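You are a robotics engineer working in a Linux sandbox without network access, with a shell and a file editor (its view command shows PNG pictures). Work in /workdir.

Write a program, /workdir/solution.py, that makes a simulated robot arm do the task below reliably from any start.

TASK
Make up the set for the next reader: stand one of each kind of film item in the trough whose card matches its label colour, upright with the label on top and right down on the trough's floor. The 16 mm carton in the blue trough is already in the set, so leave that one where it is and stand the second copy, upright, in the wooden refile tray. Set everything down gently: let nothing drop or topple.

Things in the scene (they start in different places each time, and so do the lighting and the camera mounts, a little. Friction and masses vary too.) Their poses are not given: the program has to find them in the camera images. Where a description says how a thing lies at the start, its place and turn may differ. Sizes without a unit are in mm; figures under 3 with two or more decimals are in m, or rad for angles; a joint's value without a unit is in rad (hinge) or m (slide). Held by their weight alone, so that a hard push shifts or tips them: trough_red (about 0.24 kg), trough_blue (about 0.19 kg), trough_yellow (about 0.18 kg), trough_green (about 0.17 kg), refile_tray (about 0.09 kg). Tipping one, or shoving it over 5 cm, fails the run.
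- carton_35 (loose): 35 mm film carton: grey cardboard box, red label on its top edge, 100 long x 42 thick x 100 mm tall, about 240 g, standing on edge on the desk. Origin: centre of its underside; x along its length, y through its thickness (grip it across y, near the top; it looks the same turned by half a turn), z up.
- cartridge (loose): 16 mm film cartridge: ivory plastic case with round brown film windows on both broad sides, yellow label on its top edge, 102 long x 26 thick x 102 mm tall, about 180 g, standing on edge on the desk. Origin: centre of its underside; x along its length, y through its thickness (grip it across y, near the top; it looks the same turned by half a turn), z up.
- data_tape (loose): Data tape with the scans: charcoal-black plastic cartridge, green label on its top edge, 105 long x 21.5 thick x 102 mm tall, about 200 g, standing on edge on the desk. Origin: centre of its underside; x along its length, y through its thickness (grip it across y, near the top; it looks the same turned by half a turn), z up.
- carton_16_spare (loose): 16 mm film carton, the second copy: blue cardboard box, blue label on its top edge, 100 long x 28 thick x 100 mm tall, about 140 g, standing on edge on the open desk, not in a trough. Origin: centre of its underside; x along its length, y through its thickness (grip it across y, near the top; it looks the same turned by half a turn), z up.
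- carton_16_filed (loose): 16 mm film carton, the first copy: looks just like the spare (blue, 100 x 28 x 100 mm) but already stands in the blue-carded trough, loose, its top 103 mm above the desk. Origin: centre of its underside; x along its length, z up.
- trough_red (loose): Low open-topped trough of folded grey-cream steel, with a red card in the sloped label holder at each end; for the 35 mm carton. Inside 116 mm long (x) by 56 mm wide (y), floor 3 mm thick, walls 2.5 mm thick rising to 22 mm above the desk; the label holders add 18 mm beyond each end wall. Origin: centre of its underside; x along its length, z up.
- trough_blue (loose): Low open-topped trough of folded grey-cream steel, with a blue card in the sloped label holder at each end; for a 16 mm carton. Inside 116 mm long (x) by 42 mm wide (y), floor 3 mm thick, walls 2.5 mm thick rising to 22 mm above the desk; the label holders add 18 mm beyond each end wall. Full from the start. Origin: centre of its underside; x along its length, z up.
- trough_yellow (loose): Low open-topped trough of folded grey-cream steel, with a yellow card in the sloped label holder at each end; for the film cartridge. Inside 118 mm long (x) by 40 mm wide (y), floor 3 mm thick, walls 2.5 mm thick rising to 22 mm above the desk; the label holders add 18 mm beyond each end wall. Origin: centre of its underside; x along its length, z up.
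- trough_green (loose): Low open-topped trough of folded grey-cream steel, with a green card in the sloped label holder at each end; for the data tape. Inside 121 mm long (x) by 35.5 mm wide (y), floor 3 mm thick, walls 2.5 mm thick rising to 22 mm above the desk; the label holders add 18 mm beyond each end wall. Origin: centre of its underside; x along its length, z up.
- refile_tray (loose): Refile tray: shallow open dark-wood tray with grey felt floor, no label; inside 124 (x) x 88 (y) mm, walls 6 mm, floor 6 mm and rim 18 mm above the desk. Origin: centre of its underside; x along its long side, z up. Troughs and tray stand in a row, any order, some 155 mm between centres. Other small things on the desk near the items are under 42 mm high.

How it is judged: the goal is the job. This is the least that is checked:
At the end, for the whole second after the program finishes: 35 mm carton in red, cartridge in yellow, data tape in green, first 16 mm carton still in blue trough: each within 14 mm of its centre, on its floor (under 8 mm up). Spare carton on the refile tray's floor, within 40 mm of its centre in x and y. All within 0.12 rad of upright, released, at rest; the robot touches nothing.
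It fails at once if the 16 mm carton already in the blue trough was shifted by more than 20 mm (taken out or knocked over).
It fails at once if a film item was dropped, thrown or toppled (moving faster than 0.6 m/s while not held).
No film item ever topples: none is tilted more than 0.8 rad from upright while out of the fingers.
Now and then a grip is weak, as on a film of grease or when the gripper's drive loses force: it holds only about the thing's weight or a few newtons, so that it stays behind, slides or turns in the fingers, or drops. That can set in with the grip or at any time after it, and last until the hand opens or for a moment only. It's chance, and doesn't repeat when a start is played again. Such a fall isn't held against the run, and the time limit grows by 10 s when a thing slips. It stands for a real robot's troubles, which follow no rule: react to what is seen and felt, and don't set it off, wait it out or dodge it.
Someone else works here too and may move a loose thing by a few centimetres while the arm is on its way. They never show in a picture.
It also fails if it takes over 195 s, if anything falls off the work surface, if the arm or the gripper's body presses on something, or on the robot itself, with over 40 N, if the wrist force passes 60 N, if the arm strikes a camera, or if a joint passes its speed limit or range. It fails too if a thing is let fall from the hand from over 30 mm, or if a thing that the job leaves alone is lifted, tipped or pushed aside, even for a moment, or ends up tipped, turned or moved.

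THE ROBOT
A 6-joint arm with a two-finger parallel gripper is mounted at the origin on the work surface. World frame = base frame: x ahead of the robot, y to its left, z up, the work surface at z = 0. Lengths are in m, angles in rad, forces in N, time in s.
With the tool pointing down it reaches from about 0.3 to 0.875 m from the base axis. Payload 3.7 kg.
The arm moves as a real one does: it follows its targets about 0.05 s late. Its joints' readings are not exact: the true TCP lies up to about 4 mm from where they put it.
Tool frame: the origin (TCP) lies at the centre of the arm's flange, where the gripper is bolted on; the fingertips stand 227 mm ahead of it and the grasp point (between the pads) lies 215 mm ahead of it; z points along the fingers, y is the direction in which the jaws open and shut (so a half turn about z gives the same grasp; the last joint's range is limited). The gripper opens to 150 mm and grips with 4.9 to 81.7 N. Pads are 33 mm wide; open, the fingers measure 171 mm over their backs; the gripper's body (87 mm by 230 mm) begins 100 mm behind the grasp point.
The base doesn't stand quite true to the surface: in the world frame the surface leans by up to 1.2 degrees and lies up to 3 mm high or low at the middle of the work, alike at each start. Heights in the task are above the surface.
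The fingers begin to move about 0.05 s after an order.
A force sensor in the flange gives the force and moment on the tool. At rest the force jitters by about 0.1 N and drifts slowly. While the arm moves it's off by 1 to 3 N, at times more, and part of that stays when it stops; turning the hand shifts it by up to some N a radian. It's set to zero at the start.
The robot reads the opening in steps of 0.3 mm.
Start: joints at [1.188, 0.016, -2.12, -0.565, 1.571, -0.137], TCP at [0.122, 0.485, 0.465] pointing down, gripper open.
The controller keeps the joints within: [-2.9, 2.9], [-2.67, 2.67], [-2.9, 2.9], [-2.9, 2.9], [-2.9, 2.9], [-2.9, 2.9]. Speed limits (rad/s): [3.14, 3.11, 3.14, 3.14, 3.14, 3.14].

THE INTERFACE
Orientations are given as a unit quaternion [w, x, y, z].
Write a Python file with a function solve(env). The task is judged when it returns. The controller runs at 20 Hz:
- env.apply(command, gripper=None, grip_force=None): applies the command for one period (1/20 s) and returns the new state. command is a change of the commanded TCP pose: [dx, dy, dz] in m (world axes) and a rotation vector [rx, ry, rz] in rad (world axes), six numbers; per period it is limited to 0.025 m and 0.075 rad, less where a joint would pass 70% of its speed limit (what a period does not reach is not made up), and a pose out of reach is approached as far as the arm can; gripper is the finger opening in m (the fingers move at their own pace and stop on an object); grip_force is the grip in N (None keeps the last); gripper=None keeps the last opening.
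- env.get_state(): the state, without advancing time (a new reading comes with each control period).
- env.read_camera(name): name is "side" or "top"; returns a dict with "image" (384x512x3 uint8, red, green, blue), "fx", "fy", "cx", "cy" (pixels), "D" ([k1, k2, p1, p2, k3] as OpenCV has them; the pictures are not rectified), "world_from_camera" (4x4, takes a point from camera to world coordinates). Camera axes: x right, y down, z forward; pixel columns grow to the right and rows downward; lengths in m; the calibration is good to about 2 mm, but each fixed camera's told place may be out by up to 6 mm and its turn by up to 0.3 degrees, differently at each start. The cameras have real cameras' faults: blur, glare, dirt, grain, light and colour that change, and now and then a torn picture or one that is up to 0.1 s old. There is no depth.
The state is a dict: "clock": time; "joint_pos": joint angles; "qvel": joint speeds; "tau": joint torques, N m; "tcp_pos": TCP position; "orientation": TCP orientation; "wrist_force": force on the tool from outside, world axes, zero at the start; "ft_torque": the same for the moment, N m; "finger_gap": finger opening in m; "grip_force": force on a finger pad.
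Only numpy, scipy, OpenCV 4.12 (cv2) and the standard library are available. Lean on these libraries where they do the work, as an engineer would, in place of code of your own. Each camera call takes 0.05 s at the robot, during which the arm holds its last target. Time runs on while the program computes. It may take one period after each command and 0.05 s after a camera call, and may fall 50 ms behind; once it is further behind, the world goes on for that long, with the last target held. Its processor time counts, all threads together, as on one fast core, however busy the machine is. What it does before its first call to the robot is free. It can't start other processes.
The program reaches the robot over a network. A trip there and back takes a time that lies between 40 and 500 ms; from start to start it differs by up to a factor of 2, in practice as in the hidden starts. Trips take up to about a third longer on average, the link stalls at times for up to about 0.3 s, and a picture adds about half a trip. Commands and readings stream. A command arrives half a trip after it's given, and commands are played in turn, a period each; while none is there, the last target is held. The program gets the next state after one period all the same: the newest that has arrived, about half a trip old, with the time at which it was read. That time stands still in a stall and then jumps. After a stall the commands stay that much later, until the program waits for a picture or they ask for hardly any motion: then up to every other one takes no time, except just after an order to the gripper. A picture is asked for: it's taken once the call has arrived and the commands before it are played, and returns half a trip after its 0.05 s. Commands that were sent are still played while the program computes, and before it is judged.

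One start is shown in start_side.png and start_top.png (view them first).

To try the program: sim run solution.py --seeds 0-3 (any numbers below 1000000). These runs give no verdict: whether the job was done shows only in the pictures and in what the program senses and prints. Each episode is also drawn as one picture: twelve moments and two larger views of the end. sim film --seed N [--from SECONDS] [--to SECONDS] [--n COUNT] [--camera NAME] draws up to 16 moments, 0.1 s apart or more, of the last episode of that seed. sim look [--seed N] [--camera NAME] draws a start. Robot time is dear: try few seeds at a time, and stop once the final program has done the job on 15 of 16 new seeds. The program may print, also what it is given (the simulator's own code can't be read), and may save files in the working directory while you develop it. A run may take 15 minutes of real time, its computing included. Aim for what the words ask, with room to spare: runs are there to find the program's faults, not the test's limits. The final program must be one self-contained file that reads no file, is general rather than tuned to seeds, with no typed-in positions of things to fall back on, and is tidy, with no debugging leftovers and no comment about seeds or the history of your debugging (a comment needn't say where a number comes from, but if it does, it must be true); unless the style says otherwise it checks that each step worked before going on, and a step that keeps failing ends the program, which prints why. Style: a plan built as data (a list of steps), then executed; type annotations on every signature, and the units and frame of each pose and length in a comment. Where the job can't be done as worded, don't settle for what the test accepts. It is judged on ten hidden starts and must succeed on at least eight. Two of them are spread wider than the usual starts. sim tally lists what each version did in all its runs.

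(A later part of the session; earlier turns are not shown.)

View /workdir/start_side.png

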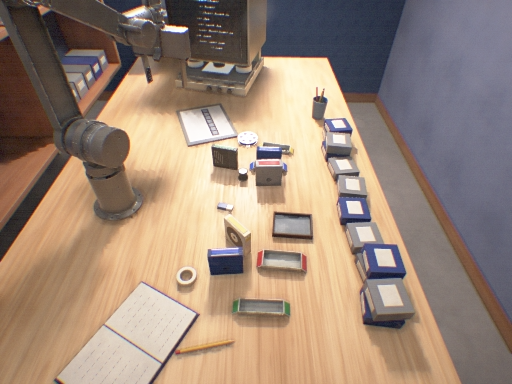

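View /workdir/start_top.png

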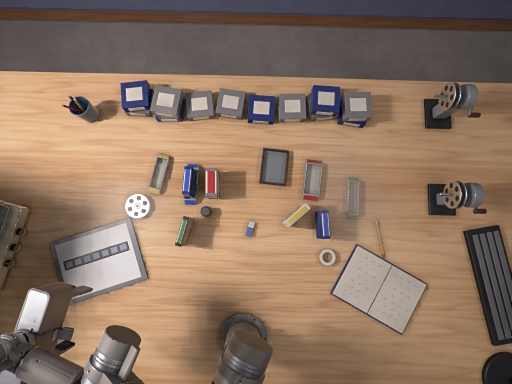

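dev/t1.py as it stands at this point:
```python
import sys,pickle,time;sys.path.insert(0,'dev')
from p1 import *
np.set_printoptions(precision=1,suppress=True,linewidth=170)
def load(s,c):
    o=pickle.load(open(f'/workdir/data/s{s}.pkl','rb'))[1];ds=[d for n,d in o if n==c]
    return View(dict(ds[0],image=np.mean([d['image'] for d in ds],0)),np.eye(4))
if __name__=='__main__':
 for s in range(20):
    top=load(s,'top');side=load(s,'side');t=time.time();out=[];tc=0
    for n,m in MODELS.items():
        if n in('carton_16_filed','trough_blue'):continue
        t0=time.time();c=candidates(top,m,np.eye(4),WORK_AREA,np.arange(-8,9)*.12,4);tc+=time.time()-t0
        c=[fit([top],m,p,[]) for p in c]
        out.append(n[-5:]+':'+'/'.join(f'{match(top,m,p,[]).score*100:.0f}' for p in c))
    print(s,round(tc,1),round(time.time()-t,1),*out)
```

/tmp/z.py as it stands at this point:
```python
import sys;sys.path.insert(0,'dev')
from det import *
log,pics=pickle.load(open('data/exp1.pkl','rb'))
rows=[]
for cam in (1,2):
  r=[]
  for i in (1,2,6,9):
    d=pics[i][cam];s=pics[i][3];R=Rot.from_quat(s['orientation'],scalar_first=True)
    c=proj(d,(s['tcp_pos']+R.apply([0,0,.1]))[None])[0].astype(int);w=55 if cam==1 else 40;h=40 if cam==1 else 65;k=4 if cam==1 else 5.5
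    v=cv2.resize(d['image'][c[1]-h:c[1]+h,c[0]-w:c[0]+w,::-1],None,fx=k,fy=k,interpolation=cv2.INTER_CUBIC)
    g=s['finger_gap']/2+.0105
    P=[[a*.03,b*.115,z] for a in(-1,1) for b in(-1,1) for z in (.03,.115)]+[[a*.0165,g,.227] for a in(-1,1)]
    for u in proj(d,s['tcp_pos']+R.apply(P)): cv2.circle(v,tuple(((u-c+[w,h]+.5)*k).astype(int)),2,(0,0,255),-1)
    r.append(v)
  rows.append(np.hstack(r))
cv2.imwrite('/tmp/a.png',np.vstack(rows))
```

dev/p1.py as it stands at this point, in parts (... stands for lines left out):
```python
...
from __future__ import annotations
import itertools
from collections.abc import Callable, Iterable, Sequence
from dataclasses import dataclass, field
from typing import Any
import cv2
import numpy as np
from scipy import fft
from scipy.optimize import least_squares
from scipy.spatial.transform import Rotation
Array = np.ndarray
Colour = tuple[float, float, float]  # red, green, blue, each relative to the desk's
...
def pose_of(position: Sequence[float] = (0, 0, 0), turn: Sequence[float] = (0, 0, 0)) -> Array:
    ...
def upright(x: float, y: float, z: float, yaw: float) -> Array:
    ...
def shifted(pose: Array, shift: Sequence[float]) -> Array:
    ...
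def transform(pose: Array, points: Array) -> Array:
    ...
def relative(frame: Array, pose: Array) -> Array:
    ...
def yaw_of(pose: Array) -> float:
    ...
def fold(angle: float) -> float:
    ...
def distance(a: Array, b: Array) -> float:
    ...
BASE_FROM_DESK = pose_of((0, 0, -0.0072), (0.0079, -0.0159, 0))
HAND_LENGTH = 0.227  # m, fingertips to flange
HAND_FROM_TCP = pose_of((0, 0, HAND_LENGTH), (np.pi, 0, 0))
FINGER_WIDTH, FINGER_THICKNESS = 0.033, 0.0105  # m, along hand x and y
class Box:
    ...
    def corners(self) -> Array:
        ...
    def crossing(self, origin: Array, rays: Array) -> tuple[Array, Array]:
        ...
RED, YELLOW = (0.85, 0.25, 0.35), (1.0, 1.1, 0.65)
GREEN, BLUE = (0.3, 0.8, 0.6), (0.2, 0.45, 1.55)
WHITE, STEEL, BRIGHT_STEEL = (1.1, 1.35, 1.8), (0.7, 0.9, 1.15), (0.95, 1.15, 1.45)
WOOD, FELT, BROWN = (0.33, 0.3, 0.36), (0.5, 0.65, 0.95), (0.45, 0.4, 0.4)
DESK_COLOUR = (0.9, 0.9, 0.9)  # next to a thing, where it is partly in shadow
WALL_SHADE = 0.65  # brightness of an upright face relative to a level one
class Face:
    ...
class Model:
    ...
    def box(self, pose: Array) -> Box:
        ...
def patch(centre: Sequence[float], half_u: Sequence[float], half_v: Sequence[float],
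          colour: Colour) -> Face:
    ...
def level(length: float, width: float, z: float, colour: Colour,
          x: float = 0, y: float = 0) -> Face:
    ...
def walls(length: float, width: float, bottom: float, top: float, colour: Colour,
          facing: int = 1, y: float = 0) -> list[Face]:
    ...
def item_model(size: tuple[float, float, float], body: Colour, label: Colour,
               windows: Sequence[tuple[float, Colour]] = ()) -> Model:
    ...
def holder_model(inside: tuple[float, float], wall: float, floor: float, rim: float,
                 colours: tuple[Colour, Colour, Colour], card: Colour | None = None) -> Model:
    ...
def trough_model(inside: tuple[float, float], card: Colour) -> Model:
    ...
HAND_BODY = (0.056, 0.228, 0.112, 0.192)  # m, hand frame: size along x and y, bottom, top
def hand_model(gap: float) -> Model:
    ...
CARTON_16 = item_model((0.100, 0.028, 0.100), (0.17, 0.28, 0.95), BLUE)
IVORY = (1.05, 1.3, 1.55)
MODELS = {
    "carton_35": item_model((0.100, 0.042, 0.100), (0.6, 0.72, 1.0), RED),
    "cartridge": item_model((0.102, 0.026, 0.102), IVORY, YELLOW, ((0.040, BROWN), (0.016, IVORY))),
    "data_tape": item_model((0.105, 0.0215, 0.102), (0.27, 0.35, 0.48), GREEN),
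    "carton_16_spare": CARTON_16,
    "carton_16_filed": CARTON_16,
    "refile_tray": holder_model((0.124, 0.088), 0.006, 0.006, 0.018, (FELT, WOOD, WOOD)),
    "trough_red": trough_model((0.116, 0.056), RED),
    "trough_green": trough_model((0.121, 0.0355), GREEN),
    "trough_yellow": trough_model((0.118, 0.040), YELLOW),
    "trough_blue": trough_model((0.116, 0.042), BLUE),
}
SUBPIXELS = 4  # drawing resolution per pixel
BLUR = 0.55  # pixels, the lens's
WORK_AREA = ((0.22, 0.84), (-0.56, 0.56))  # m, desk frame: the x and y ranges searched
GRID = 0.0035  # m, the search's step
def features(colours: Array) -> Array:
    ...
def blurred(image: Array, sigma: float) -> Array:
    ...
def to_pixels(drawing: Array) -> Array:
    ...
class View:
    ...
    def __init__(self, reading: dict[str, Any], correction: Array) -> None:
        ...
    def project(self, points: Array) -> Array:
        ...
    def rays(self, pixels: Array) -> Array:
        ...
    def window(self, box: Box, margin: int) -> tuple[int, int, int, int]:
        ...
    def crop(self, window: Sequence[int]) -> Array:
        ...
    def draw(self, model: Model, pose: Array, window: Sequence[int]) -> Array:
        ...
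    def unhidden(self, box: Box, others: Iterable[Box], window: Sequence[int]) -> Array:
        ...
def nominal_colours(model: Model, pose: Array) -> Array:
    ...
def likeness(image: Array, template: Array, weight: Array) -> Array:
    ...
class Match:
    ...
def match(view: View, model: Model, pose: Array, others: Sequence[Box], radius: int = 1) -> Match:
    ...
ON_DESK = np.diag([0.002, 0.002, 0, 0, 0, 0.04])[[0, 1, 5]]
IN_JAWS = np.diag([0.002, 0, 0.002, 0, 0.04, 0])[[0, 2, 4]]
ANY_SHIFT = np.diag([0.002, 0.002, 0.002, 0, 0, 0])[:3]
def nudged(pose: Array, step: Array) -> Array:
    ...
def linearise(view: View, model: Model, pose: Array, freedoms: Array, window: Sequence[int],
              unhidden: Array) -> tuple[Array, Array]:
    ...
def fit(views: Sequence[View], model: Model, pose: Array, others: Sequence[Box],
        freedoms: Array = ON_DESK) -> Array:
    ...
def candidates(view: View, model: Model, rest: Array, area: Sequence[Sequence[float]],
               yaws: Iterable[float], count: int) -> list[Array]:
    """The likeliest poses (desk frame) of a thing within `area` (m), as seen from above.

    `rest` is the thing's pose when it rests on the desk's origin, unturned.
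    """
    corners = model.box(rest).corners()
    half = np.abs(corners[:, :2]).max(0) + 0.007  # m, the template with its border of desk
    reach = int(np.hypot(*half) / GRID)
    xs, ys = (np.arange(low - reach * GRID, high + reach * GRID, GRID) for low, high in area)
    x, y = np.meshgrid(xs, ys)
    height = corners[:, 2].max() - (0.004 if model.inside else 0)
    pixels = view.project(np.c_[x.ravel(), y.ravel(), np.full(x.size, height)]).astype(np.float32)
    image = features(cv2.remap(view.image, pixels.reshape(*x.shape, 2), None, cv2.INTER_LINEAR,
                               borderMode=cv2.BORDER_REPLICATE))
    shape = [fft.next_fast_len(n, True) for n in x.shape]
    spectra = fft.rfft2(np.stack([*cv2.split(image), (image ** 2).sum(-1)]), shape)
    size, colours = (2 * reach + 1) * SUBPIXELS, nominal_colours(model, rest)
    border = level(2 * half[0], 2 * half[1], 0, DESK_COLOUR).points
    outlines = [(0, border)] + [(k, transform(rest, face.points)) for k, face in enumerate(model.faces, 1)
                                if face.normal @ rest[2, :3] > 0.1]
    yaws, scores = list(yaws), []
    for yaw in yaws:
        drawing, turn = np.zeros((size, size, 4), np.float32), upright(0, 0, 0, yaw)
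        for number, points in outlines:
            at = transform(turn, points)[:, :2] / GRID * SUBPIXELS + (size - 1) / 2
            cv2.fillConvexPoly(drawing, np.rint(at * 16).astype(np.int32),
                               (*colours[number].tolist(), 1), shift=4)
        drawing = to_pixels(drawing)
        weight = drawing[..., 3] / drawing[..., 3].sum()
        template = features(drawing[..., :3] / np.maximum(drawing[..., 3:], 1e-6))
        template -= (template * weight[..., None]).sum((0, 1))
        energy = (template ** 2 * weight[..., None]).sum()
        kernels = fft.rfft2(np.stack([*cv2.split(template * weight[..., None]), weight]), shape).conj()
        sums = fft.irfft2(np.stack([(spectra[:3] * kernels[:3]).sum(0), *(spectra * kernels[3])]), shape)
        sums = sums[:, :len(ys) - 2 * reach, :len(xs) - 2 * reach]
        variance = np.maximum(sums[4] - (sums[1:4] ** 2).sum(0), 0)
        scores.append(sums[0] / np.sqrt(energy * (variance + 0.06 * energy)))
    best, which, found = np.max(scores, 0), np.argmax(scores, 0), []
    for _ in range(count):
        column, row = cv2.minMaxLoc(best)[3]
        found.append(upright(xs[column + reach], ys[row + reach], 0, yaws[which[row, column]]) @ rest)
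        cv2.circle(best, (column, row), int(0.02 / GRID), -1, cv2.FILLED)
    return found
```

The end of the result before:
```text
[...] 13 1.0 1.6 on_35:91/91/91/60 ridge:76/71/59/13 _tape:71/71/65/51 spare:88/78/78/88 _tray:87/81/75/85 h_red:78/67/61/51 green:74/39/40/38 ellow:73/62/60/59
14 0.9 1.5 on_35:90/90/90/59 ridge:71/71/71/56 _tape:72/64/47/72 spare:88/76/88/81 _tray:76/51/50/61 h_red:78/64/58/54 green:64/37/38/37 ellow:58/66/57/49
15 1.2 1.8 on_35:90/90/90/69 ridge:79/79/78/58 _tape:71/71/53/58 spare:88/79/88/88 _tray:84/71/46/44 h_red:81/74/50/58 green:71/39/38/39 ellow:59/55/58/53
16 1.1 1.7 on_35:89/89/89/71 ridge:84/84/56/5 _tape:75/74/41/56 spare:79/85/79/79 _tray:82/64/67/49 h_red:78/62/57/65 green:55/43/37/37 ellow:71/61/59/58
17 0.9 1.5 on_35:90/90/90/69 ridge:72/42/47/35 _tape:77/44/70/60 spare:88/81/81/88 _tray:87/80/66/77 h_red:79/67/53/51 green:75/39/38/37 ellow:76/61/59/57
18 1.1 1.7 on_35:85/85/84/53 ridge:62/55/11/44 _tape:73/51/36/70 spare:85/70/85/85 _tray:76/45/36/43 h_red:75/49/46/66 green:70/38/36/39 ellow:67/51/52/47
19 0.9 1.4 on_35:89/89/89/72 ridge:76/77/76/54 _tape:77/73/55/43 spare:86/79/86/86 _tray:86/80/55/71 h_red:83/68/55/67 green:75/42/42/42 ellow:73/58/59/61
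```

```bash
cd /workdir; sed -i 's/int(0.02 \/ GRID), -1/int(0.035 \/ GRID), -1/' dev/p1.py; cat > dev/p2.py <<'E'


# --------------------------------------------------------------------------------- scene

HOLDER_OF = {"carton_35": "trough_red", "cartridge": "trough_yellow", "data_tape": "trough_green",
             "carton_16_spare": "refile_tray", "carton_16_filed": "trough_blue"}
RECOGNISED = 0.45  # the least likeness at which a thing counts as seen
IN_SIGHT = 0.3  # the least share of a thing that must show for a picture to count


class StepFailed(Exception):
    """A step did not work out; the message says why."""


def outline(box: Box, margin: float = 0) -> Array:
    """The box's footprint on the desk (m, desk frame), grown by `margin` m."""
    grown = Box(box.pose, np.subtract(box.low, margin), np.add(box.high, margin))
    return cv2.convexHull(grown.corners()[:, :2].astype(np.float32))


def overlap(a: Box, b: Box, margin: float = 0) -> bool:
    """Whether two boxes' footprints come within `margin` m of each other."""
    return cv2.intersectConvexConvex(1000 * outline(a, margin), 1000 * outline(b))[0] > 0


def agreement(views: Sequence[View], model: Model, pose: Array, others: Sequence[Box]) -> float:
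    """Mean likeness of the model at `pose` (desk frame) in the pictures that show it, else 0."""
    matches = [m for m in (match(view, model, pose, others) for view in views) if m.visible > IN_SIGHT]
    return sum(m.visible * m.best for m in matches) / (sum(m.visible for m in matches) + 1e-9)


@dataclass
class Scene:
    """Where the things are believed to be. Views are given as [top, side]."""
    poses: dict[str, Array] = field(default_factory=dict)  # desk frame
    side_correction: Array = field(default_factory=pose_of)  # see View

    def box(self, name: str) -> Box:
        return MODELS[name].box(self.poses[name])

    def boxes(self, *without: str) -> list[Box]:
        return [self.box(name) for name in self.poses if name not in without]

    def around(self, name: str) -> list[Box]:
        """What can hide `name`; an item's own holder hides only what is below its rim."""
        return self.boxes(name)

    def resting(self, pose: Array) -> Array:
        """An upright item's pose (desk frame), put on the floor of the holder under it, if any."""
        floors = [MODELS[name].floor for name, at in self.poses.items() if MODELS[name].inside
                  and np.all(np.abs(relative(at, pose)[:2, 3]) < np.array(MODELS[name].inside) / 2)]
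        return upright(pose[0, 3], pose[1, 3], max(floors, default=0), fold(yaw_of(pose)))

    def is_free(self, name: str, pose: Array) -> bool:
        """Whether `name` could be at `pose` (desk frame) without being inside another thing."""
        partners = [other for pair in HOLDER_OF.items() if name in pair for other in pair]
        return not any(overlap(MODELS[name].box(pose), box, -0.008) for box in self.boxes(*partners))

    def choose(self, name: str, guesses: Iterable[Array], views: Sequence[View],
               arm: Sequence[Box]) -> tuple[float, Array]:
        """Fit `name` from each guess (desk frame); the best likeness and its pose."""
        model, others = MODELS[name], [*self.boxes(name), *arm]
        results = [(0.0, pose_of())]
        for guess in guesses:
            if self.is_free(name, guess):
                pose = fit(views[:1], model, guess if model.inside else self.resting(guess), others)
                results.append((agreement(views, model, pose, others), pose))
        return results[int(np.argmax([score for score, _ in results]))]

    def accept(self, name: str, score: float, pose: Array) -> None:
        """Record `name` at `pose` (desk frame) if its likeness there is good enough."""
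        if score < RECOGNISED:
            raise StepFailed(f"cannot see {name} (likeness {score:.2f})")
        self.poses[name] = pose

    def discover(self, views: Sequence[View], arm: Sequence[Box]) -> None:
        """Find everything from scratch, and bring the side camera into line with the top one."""
        self.poses.clear()

        def guesses(name: str, count: int) -> list[Array]:
            turns = 6 if MODELS[name].inside else 13
            return candidates(views[0], MODELS[name], pose_of(), WORK_AREA,
                              0.12 * np.arange(-turns, turns + 1), count)

        for name in ("carton_35", "data_tape", "cartridge"):
            self.accept(name, *self.choose(name, guesses(name, 3), views[:1], arm))
        cartons = guesses("carton_16_spare", 5)
        self.accept("carton_16_spare", *self.choose("carton_16_spare", cartons, views[:1], arm))
        self.align(views[1], arm)
        self.accept("carton_16_filed", *self.choose("carton_16_filed", cartons, views, arm))
        for name in ("refile_tray", "trough_red", "trough_green", "trough_yellow"):
            self.accept(name, *self.choose(name, guesses(name, 8), views, arm))
        self.tell_cartons_apart(views, arm)
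        self.align(views[1], arm)
        for name, pose in self.poses.items():
            self.poses[name] = fit(views, MODELS[name], pose, [*self.boxes(name), *arm])

    def tell_cartons_apart(self, views: Sequence[View], arm: Sequence[Box]) -> None:
        """The filed carton is the one with the blue trough round it."""
        model, others = MODELS["trough_blue"], [*self.boxes(), *arm]
        cartons = [self.poses["carton_16_spare"], self.poses["carton_16_filed"]]
        troughs = [fit(views, model, carton, others) for carton in cartons]
        scores = [agreement(views, model, trough, others) for trough in troughs]
        filed = int(np.argmax(scores))
        if scores[filed] < scores[1 - filed] + 0.1:
            raise StepFailed("cannot tell which 16 mm carton stands in the blue trough")
        self.poses["trough_blue"] = troughs[filed]
        self.poses["carton_16_spare"] = cartons[1 - filed]
        self.poses["carton_16_filed"] = fit(views[:1], CARTON_16, self.resting(cartons[filed]), arm)

    def align(self, side: View, arm: Sequence[Box]) -> None:
        """Correct the side camera's pose so that it sees the things where they are believed to be."""
        matches = {name: match(side, MODELS[name], pose, [*self.boxes(name), *arm], 8)
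                   for name, pose in self.poses.items()}
        names = [name for name, m in matches.items() if m.visible > 0.6]
        if len(names) < 2:
            raise StepFailed("the side camera sees too few things")
        points = np.array([self.box(name).corners().mean(0) for name in names])
        rough = np.median([matches[name].shift for name in names], axis=0)
        self.correct(side, points, side.project(points) + rough)
        seen = [MODELS[name].box(fit([side], MODELS[name], self.poses[name], [*self.boxes(name), *arm]))
                for name in names]
        self.correct(side, points, side.project(np.array([box.corners().mean(0) for box in seen])))

    def correct(self, side: View, points: Array, pixels: Array) -> None:
        """Move the side camera so that `points` (m, desk frame) appear at `pixels`."""
        told = side.pose @ np.linalg.inv(self.side_correction)
        doubt = np.array([0.006] * 3 + [0.005] * 3)  # m and rad, of the told pose

        def misfit(change: Array) -> Array:
            side.pose = nudged(told, change * doubt)
            return np.r_[(side.project(points) - pixels).ravel() / 0.3, change]

        change = least_squares(misfit, np.zeros(6), loss="soft_l1").x * doubt
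        side.pose, self.side_correction = nudged(told, change), nudged(pose_of(), change)
E
cat > dev/t2.py <<'E'
import sys,pickle,time
exec(open('dev/p1.py').read()+open('dev/p2.py').read())
np.set_printoptions(precision=2,suppress=True,linewidth=170)
def load(s,c):
    o=pickle.load(open(f'/workdir/data/s{s}.pkl','rb'))[1];ds=[d for n,d in o if n==c]
    return View(dict(ds[0],image=np.mean([d['image'] for d in ds],0)),np.eye(4))
D={};cols={};ims=[];res={}
for s in range(20):
    V=[load(s,'top'),load(s,'side')];sc=Scene();t=time.time()
    try: sc.discover(V,[])
    except StepFailed as e: print(s,e);continue
    t=time.time()-t;out=[];res[s]=(sc.poses,sc.side_correction)
    vis=[cv2.resize(np.clip(v.image*[200,165,120],0,255).astype(np.uint8),None,fx=4,fy=4,interpolation=cv2.INTER_CUBIC) for v in V]
    for n,p in sc.poses.items():
        m=MODELS[n];o=sc.boxes(n);ms=[match(v,m,p,o) for v in V];f=[fit([v],m,p,o) for v in V]
        out.append(f'{n[-5:]}:{ms[0].score*100:.0f}/{ms[1].score*100:.0f}')
        if ms[1].visible>.5: D.setdefault(n,[]).append(np.r_[(f[1]-f[0])[:2,3]*1000,np.degrees(fold(yaw_of(f[1])-yaw_of(f[0])))])
        for k,v in enumerate(V):
            w=v.window(m.box(p),3);L=v.draw(m,p,w);im=cv2.resize(v.crop(w),None,fx=4,fy=4);u=cv2.resize(v.unhidden(m.box(p),o,w),None,fx=4,fy=4)>.99
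            nc=nominal_colours(m,p)
            for j in np.unique(L):
                if ((L==j)&u).sum()>100: cols.setdefault((n,tuple(nc[j].round(2).tolist()),k),[]).append(im[(L==j)&u].mean(0))
            e=cv2.Canny(L*20,1,1)>0;vis[k][w[1]*4:w[3]*4,w[0]*4:w[2]*4][e&u]=(255,0,255)
    if s in(9,14):ims.append(np.hstack([vis[0][450:1300,450:1500],vis[1][450:1300,680:1400]]))
    print(s,round(t,1),*out)
pickle.dump(res,open('data/poses.pkl','wb'))
for n,d in D.items():print(n,len(d),np.mean(d,0),np.std(d,0),np.abs(d).max(0))
for k in sorted(cols):print(k,np.median(cols[k],0),np.std(cols[k],0))
cv2.imwrite('/tmp/a.png',np.vstack(ims)[:,:,::-1])
E
OMP_NUM_THREADS=1 python3 dev/t2.py
```

View /tmp/a.png

```text
0 2.4 on_35:84/66 _tape:74/81 ridge:74/64 spare:89/72 filed:75/80 _tray:89/85 h_red:79/78 green:72/48 ellow:77/66 _blue:68/66
1 2.2 on_35:92/83 _tape:82/81 ridge:77/77 spare:90/84 filed:81/86 _tray:83/84 h_red:79/73 green:71/67 ellow:67/67 _blue:71/74
2 2.1 on_35:87/82 _tape:69/82 ridge:75/61 spare:89/81 filed:81/87 _tray:84/60 h_red:79/66 green:56/74 ellow:75/67 _blue:85/79
3 2.1 on_35:89/71 _tape:70/74 ridge:74/59 spare:86/83 filed:79/77 _tray:87/85 h_red:74/63 green:55/58 ellow:70/61 _blue:70/62
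4 2.7 on_35:90/61 _tape:60/79 ridge:73/65 spare:83/83 filed:83/78 _tray:81/78 h_red:80/67 green:65/39 ellow:69/52 _blue:81/70
5 2.3 on_35:87/81 _tape:67/73 ridge:74/68 spare:87/78 filed:84/82 _tray:85/76 h_red:82/75 green:69/53 ellow:64/45 _blue:68/76
6 1.9 on_35:90/80 _tape:70/79 ridge:82/74 spare:83/64 filed:81/86 _tray:86/87 h_red:78/56 green:78/75 ellow:63/63 _blue:79/79
7 1.9 on_35:86/41 _tape:77/71 ridge:66/70 spare:87/84 filed:80/83 _tray:88/83 h_red:80/77 green:74/57 ellow:71/47 _blue:76/78
8 1.8 on_35:86/81 _tape:77/72 ridge:81/57 spare:81/81 filed:78/83 _tray:88/82 h_red:81/71 green:73/61 ellow:74/71 _blue:73/79
9 2.2 on_35:86/84 _tape:74/79 ridge:67/66 spare:85/78 filed:72/82 _tray:81/84 h_red:80/66 green:72/72 ellow:70/70 _blue:68/66
10 2.1 on_35:87/84 _tape:75/76 ridge:79/51 spare:84/80 filed:80/81 _tray:85/78 h_red:82/72 green:74/63 ellow:75/73 _blue:73/72
11 2.4 on_35:86/70 _tape:70/79 ridge:69/62 spare:82/84 filed:68/56 _tray:80/62 h_red:77/72 green:63/49 ellow:64/71 _blue:67/60
12 2.4 on_35:92/85 _tape:77/77 ridge:82/75 spare:88/83 filed:84/82 _tray:83/81 h_red:76/62 green:69/67 ellow:67/55 _blue:70/68
13 2.5 on_35:91/76 _tape:71/69 ridge:76/69 spare:87/85 filed:83/82 _tray:87/82 h_red:76/70 green:72/72 ellow:73/71 _blue:71/79
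14 2.0 on_35:90/79 _tape:71/79 ridge:72/64 spare:87/77 filed:77/80 _tray:75/69 h_red:80/55 green:64/57 ellow:68/42 _blue:77/75
15 2.3 on_35:89/84 _tape:70/79 ridge:79/69 spare:88/74 filed:84/80 _tray:85/85 h_red:81/73 green:68/58 ellow:65/70 _blue:64/69
16 2.4 on_35:89/79 _tape:74/77 ridge:83/69 spare:85/82 filed:85/80 _tray:82/86 h_red:78/69 green:56/56 ellow:70/69 _blue:71/75
17 2.5 on_35:90/75 _tape:77/64 ridge:72/68 spare:88/79 filed:88/84 _tray:87/83 h_red:79/79 green:75/63 ellow:74/67 _blue:72/65
18 2.2 on_35:83/84 _tape:72/75 ridge:62/70 spare:84/76 filed:77/78 _tray:76/74 h_red:75/62 green:69/74 ellow:67/69 _blue:80/75
19 2.2 on_35:89/82 _tape:75/76 ridge:76/60 spare:86/82 filed:85/77 _tray:86/86 h_red:83/75 green:74/68 ellow:74/69 _blue:73/66
carton_35 20 [-0.12  0.4  -0.36] [0.56 0.54 0.38] [1.31 1.43 1.59]
data_tape 20 [ 0.09  1.01 -0.74] [0.75 0.51 0.86] [1.63 2.32 2.73]
cartridge 20 [-0.41 -0.3  -0.2 ] [0.58 0.53 0.49] [1.93 1.19 0.96]
carton_16_spare 20 [ 0.08  0.51 -0.01] [0.72 0.63 0.51] [1.75 1.97 1.71]
carton_16_filed 20 [-0.6  -0.23 -0.12] [0.69 0.62 0.45] [1.96 1.89 1.07]
refile_tray 19 [ 0.21  0.04 -0.31] [0.55 1.86 0.41] [1.18 3.96 0.93]
trough_red 20 [-0.09 -0.29 -0.31] [0.5  1.24 0.61] [1.08 3.19 2.18]
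trough_yellow 18 [-0.04 -0.75  0.15] [0.86 1.05 0.42] [1.92 3.14 1.05]
trough_green 18 [ 0.08 -0.82  0.05] [0.63 0.95 0.77] [1.28 3.26 2.  ]
('carton_16_filed', (0.10999999940395355, 0.18000000715255737, 0.6200000047683716), 0) [0.43 0.49 0.83] [0.15 0.16 0.2 ]
('carton_16_filed', (0.10999999940395355, 0.18000000715255737, 0.6200000047683716), 1) [0.35 0.37 0.6 ] [0.26 0.26 0.24]
('carton_16_filed', (0.17000000178813934, 0.2800000011920929, 0.949999988079071), 0) [0.53 0.62 1.06] [0.13 0.12 0.12]
('carton_16_filed', (0.17000000178813934, 0.2800000011920929, 0.949999988079071), 1) [0.68 0.76 1.14] [0.14 0.17 0.2 ]
('carton_16_filed', (0.20000000298023224, 0.44999998807907104, 1.5499999523162842), 0) [0.52 0.75 1.55] [0.13 0.11 0.18]
('carton_16_filed', (0.20000000298023224, 0.44999998807907104, 1.5499999523162842), 1) [0.74 0.92 1.61] [0.14 0.16 0.18]
('carton_16_filed', (0.8999999761581421, 0.8999999761581421, 0.8999999761581421), 0) [0.92 0.94 1.04] [0.15 0.16 0.19]
('carton_16_filed', (0.8999999761581421, 0.8999999761581421, 0.8999999761581421), 1) [0.94 0.94 1.02] [0.17 0.18 0.19]
('carton_16_filed', (1.100000023841858, 1.350000023841858, 1.7999999523162842), 0) [0.92 1.1  1.53] [0.12 0.13 0.18]
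('carton_16_filed', (1.100000023841858, 1.350000023841858, 1.7999999523162842), 1) [0.95 1.12 1.59] [0.08 0.11 0.2 ]
('carton_16_spare', (0.10999999940395355, 0.18000000715255737, 0.6200000047683716), 0) [0.58 0.61 0.87] [0.15 0.16 0.2 ]
('carton_16_spare', (0.10999999940395355, 0.18000000715255737, 0.6200000047683716), 1) [0.46 0.48 0.65] [0.22 0.23 0.21]
('carton_16_spare', (0.17000000178813934, 0.2800000011920929, 0.949999988079071), 0) [0.52 0.61 0.99] [0.05 0.05 0.06]
('carton_16_spare', (0.17000000178813934, 0.2800000011920929, 0.949999988079071), 1) [0.64 0.73 1.06] [0.07 0.08 0.11]
('carton_16_spare', (0.20000000298023224, 0.44999998807907104, 1.5499999523162842), 0) [0.51 0.73 1.58] [0.06 0.06 0.12]
('carton_16_spare', (0.20000000298023224, 0.44999998807907104, 1.5499999523162842), 1) [0.69 0.88 1.51] [0.12 0.14 0.14]
('carton_16_spare', (0.8999999761581421, 0.8999999761581421, 0.8999999761581421), 0) [0.87 0.86 0.87] [0.08 0.09 0.09]
('carton_16_spare', (0.8999999761581421, 0.8999999761581421, 0.8999999761581421), 1) [0.85 0.85 0.91] [0.1  0.1  0.12]
('carton_16_spare', (1.100000023841858, 1.350000023841858, 1.7999999523162842), 0) [0.89 1.08 1.6 ] [0.07 0.09 0.14]
('carton_16_spare', (1.100000023841858, 1.350000023841858, 1.7999999523162842), 1) [0.91 1.08 1.54] [0.06 0.07 0.12]
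('carton_35', (0.38999998569488525, 0.4699999988079071, 0.6499999761581421), 0) [0.71 0.68 0.78] [0.12 0.15 0.19]
('carton_35', (0.38999998569488525, 0.4699999988079071, 0.6499999761581421), 1) [0.58 0.57 0.63] [0.16 0.15 0.16]
('carton_35', (0.6000000238418579, 0.7200000286102295, 1.0), 0) [0.81 0.87 1.04] [0.05 0.05 0.06]
('carton_35', (0.6000000238418579, 0.7200000286102295, 1.0), 1) [0.87 0.91 1.08] [0.09 0.1  0.14]
('carton_35', (0.8500000238418579, 0.25, 0.3499999940395355), 0) [0.98 0.5  0.62] [0.06 0.06 0.07]
('carton_35', (0.8500000238418579, 0.25, 0.3499999940395355), 1) [1.04 0.65 0.82] [0.07 0.15 0.18]
('carton_35', (0.8999999761581421, 0.8999999761581421, 0.8999999761581421), 0) [0.87 0.85 0.85] [0.07 0.08 0.08]
('carton_35', (0.8999999761581421, 0.8999999761581421, 0.8999999761581421), 1) [0.9  0.92 0.93] [0.12 0.12 0.13]
('carton_35', (1.100000023841858, 1.350000023841858, 1.7999999523162842), 0) [1.13 1.17 1.45] [0.08 0.1  0.13]
('carton_35', (1.100000023841858, 1.350000023841858, 1.7999999523162842), 1) [1.16 1.18 1.39] [0.08 0.1  0.14]
('cartridge', (0.28999999165534973, 0.25999999046325684, 0.25999999046325684), 0) [0.72 0.74 0.8 ] [0.1  0.12 0.16]
('cartridge', (0.28999999165534973, 0.25999999046325684, 0.25999999046325684), 1) [0.39 0.38 0.39] [0.07 0.09 0.12]
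('cartridge', (0.6800000071525574, 0.8399999737739563, 1.0099999904632568), 0) [0.82 0.8  0.82] [0.12 0.14 0.18]
('cartridge', (0.6800000071525574, 0.8399999737739563, 1.0099999904632568), 1) [0.69 0.7  0.73] [0.12 0.13 0.14]
('cartridge', (0.8999999761581421, 0.8999999761581421, 0.8999999761581421), 0) [0.88 0.87 0.85] [0.09 0.09 0.1 ]
('cartridge', (0.8999999761581421, 0.8999999761581421, 0.8999999761581421), 1) [0.87 0.89 0.91] [0.13 0.15 0.17]
('cartridge', (1.0, 1.100000023841858, 0.6499999761581421), 0) [1.18 1.29 1.05] [0.1  0.11 0.1 ]
('cartridge', (1.0, 1.100000023841858, 0.6499999761581421), 1) [1.24 1.35 1.22] [0.15 0.2  0.31]
('cartridge', (1.0499999523162842, 1.2999999523162842, 1.5499999523162842), 0) [1.12 1.25 1.37] [0.09 0.1  0.1 ]
('cartridge', (1.0499999523162842, 1.2999999523162842, 1.5499999523162842), 1) [1.13 1.23 1.31] [0.1  0.13 0.15]
('cartridge', (1.100000023841858, 1.350000023841858, 1.7999999523162842), 0) [1.17 1.32 1.41] [0.1  0.12 0.12]
('cartridge', (1.100000023841858, 1.350000023841858, 1.7999999523162842), 1) [1.17 1.33 1.37] [0.1  0.12 0.16]
('data_tape', (0.18000000715255737, 0.23000000417232513, 0.3100000023841858), 0) [0.65 0.67 0.71] [0.11 0.11 0.13]
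('data_tape', (0.18000000715255737, 0.23000000417232513, 0.3100000023841858), 1) [0.46 0.49 0.53] [0.23 0.24 0.25]
('data_tape', (0.27000001072883606, 0.3499999940395355, 0.47999998927116394), 0) [0.56 0.62 0.67] [0.07 0.07 0.08]
('data_tape', (0.27000001072883606, 0.3499999940395355, 0.47999998927116394), 1) [0.72 0.8  0.87] [0.17 0.2  0.24]
('data_tape', (0.30000001192092896, 0.800000011920929, 0.6000000238418579), 0) [0.65 1.01 0.97] [0.07 0.09 0.1 ]
('data_tape', (0.30000001192092896, 0.800000011920929, 0.6000000238418579), 1) [0.78 1.09 1.1 ] [0.2  0.2  0.29]
('data_tape', (0.8999999761581421, 0.8999999761581421, 0.8999999761581421), 0) [0.89 0.87 0.85] [0.07 0.07 0.08]
('data_tape', (0.8999999761581421, 0.8999999761581421, 0.8999999761581421), 1) [0.88 0.89 0.91] [0.12 0.14 0.15]
('data_tape', (1.100000023841858, 1.350000023841858, 1.7999999523162842), 0) [0.81 1.   1.12] [0.07 0.08 0.09]
('data_tape', (1.100000023841858, 1.350000023841858, 1.7999999523162842), 1) [0.9  1.08 1.18] [0.11 0.12 0.16]
('refile_tray', (0.20999999344348907, 0.20000000298023224, 0.23000000417232513), 0) [0.5  0.48 0.54] [0.11 0.1  0.1 ]
('refile_tray', (0.20999999344348907, 0.20000000298023224, 0.23000000417232513), 1) [0.44 0.45 0.5 ] [0.15 0.17 0.2 ]
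('refile_tray', (0.33000001311302185, 0.30000001192092896, 0.36000001430511475), 0) [0.51 0.48 0.53] [0.06 0.06 0.07]
('refile_tray', (0.33000001311302185, 0.30000001192092896, 0.36000001430511475), 1) [0.62 0.62 0.69] [0.11 0.13 0.18]
('refile_tray', (0.5, 0.6499999761581421, 0.949999988079071), 0) [0.65 0.76 1.  ] [0.08 0.08 0.1 ]
('refile_tray', (0.5, 0.6499999761581421, 0.949999988079071), 1) [0.72 0.83 1.03] [0.1  0.1  0.12]
('refile_tray', (0.8999999761581421, 0.8999999761581421, 0.8999999761581421), 0) [0.9  0.87 0.86] [0.06 0.07 0.07]
('refile_tray', (0.8999999761581421, 0.8999999761581421, 0.8999999761581421), 1) [0.99 1.01 1.01] [0.11 0.13 0.16]
('trough_blue', (0.18000000715255737, 0.4099999964237213, 1.409999966621399), 0) [0.52 0.64 1.15] [0.15 0.15 0.2 ]
('trough_blue', (0.18000000715255737, 0.4099999964237213, 1.409999966621399), 1) [0.64 0.75 1.18] [0.14 0.15 0.2 ]
('trough_blue', (0.46000000834465027, 0.5799999833106995, 0.75), 0) [0.68 0.64 0.72] [0.16 0.2  0.24]
('trough_blue', (0.46000000834465027, 0.5799999833106995, 0.75), 1) [0.55 0.55 0.58] [0.07 0.06 0.08]
('trough_blue', (0.699999988079071, 0.8999999761581421, 1.149999976158142), 0) [0.51 0.59 0.78] [0.07 0.08 0.11]
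('trough_blue', (0.699999988079071, 0.8999999761581421, 1.149999976158142), 1) [0.46 0.56 0.7 ] [0.07 0.07 0.09]
('trough_blue', (0.8999999761581421, 0.8999999761581421, 0.8999999761581421), 0) [0.9  0.89 0.91] [0.06 0.06 0.08]
('trough_blue', (0.8999999761581421, 0.8999999761581421, 0.8999999761581421), 1) [0.91 0.91 0.91] [0.11 0.12 0.15]
('trough_blue', (0.949999988079071, 1.149999976158142, 1.4500000476837158), 0) [0.69 0.78 0.99] [0.13 0.16 0.26]
('trough_blue', (0.949999988079071, 1.149999976158142, 1.4500000476837158), 1) [0.72 0.84 1.13] [0.07 0.08 0.16]
('trough_green', (0.27000001072883606, 0.7300000190734863, 0.550000011920929), 0) [0.56 0.78 0.71] [0.12 0.14 0.14]
('trough_green', (0.27000001072883606, 0.7300000190734863, 0.550000011920929), 1) [0.64 0.84 0.78] [0.18 0.18 0.21]
('trough_green', (0.46000000834465027, 0.5799999833106995, 0.75), 0) [0.72 0.8  0.92] [0.13 0.15 0.17]
('trough_green', (0.46000000834465027, 0.5799999833106995, 0.75), 1) [0.57 0.63 0.7 ] [0.1  0.09 0.12]
('trough_green', (0.699999988079071, 0.8999999761581421, 1.149999976158142), 0) [0.73 0.85 1.02] [0.07 0.07 0.09]
('trough_green', (0.699999988079071, 0.8999999761581421, 1.149999976158142), 1) [0.66 0.75 0.87] [0.13 0.1  0.1 ]
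('trough_green', (0.8999999761581421, 0.8999999761581421, 0.8999999761581421), 0) [0.88 0.86 0.86] [0.11 0.11 0.11]
('trough_green', (0.8999999761581421, 0.8999999761581421, 0.8999999761581421), 1) [0.83 0.84 0.85] [0.16 0.16 0.17]
('trough_green', (0.949999988079071, 1.149999976158142, 1.4500000476837158), 0) [0.82 0.97 1.1 ] [0.11 0.13 0.15]
('trough_green', (0.949999988079071, 1.149999976158142, 1.4500000476837158), 1) [0.8  0.93 1.02] [0.13 0.13 0.16]
('trough_red', (0.46000000834465027, 0.5799999833106995, 0.75), 0) [0.71 0.75 0.88] [0.13 0.16 0.18]
('trough_red', (0.46000000834465027, 0.5799999833106995, 0.75), 1) [0.61 0.66 0.75] [0.1  0.11 0.15]
('trough_red', (0.699999988079071, 0.8999999761581421, 1.149999976158142), 0) [0.84 0.98 1.16] [0.07 0.08 0.1 ]
('trough_red', (0.699999988079071, 0.8999999761581421, 1.149999976158142), 1) [0.83 0.96 1.15] [0.11 0.11 0.13]
('trough_red', (0.7699999809265137, 0.23000000417232513, 0.3199999928474426), 0) [0.88 0.59 0.66] [0.14 0.12 0.14]
('trough_red', (0.7699999809265137, 0.23000000417232513, 0.3199999928474426), 1) [0.92 0.67 0.75] [0.15 0.17 0.2 ]
('trough_red', (0.8999999761581421, 0.8999999761581421, 0.8999999761581421), 0) [0.96 0.95 0.93] [0.06 0.06 0.07]
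('trough_red', (0.8999999761581421, 0.8999999761581421, 0.8999999761581421), 1) [0.99 0.99 0.98] [0.1  0.1  0.12]
('trough_red', (0.949999988079071, 1.149999976158142, 1.4500000476837158), 0) [0.9  0.96 1.13] [0.1  0.1  0.13]
('trough_red', (0.949999988079071, 1.149999976158142, 1.4500000476837158), 1) [0.95 1.   1.14] [0.09 0.1  0.13]
('trough_yellow', (0.46000000834465027, 0.5799999833106995, 0.75), 0) [0.69 0.77 0.9 ] [0.14 0.16 0.19]
('trough_yellow', (0.46000000834465027, 0.5799999833106995, 0.75), 1) [0.58 0.63 0.7 ] [0.07 0.08 0.11]
('trough_yellow', (0.699999988079071, 0.8999999761581421, 1.149999976158142), 0) [0.78 0.91 1.08] [0.07 0.08 0.09]
('trough_yellow', (0.699999988079071, 0.8999999761581421, 1.149999976158142), 1) [0.7  0.77 0.91] [0.09 0.09 0.11]
('trough_yellow', (0.8999999761581421, 0.8999999761581421, 0.8999999761581421), 0) [0.95 0.94 0.92] [0.06 0.07 0.08]
('trough_yellow', (0.8999999761581421, 0.8999999761581421, 0.8999999761581421), 1) [0.98 0.97 0.96] [0.09 0.09 0.1 ]
('trough_yellow', (0.9100000262260437, 1.0, 0.5899999737739563), 0) [0.98 1.02 0.81] [0.14 0.17 0.17]
('trough_yellow', (0.9100000262260437, 1.0, 0.5899999737739563), 1) [1.01 1.04 0.92] [0.12 0.15 0.17]
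('trough_yellow', (0.949999988079071, 1.149999976158142, 1.4500000476837158), 0) [0.88 0.99 1.09] [0.1  0.11 0.12]
('trough_yellow', (0.949999988079071, 1.149999976158142, 1.4500000476837158), 1) [0.89 0.98 1.07] [0.09 0.09 0.1 ]
```

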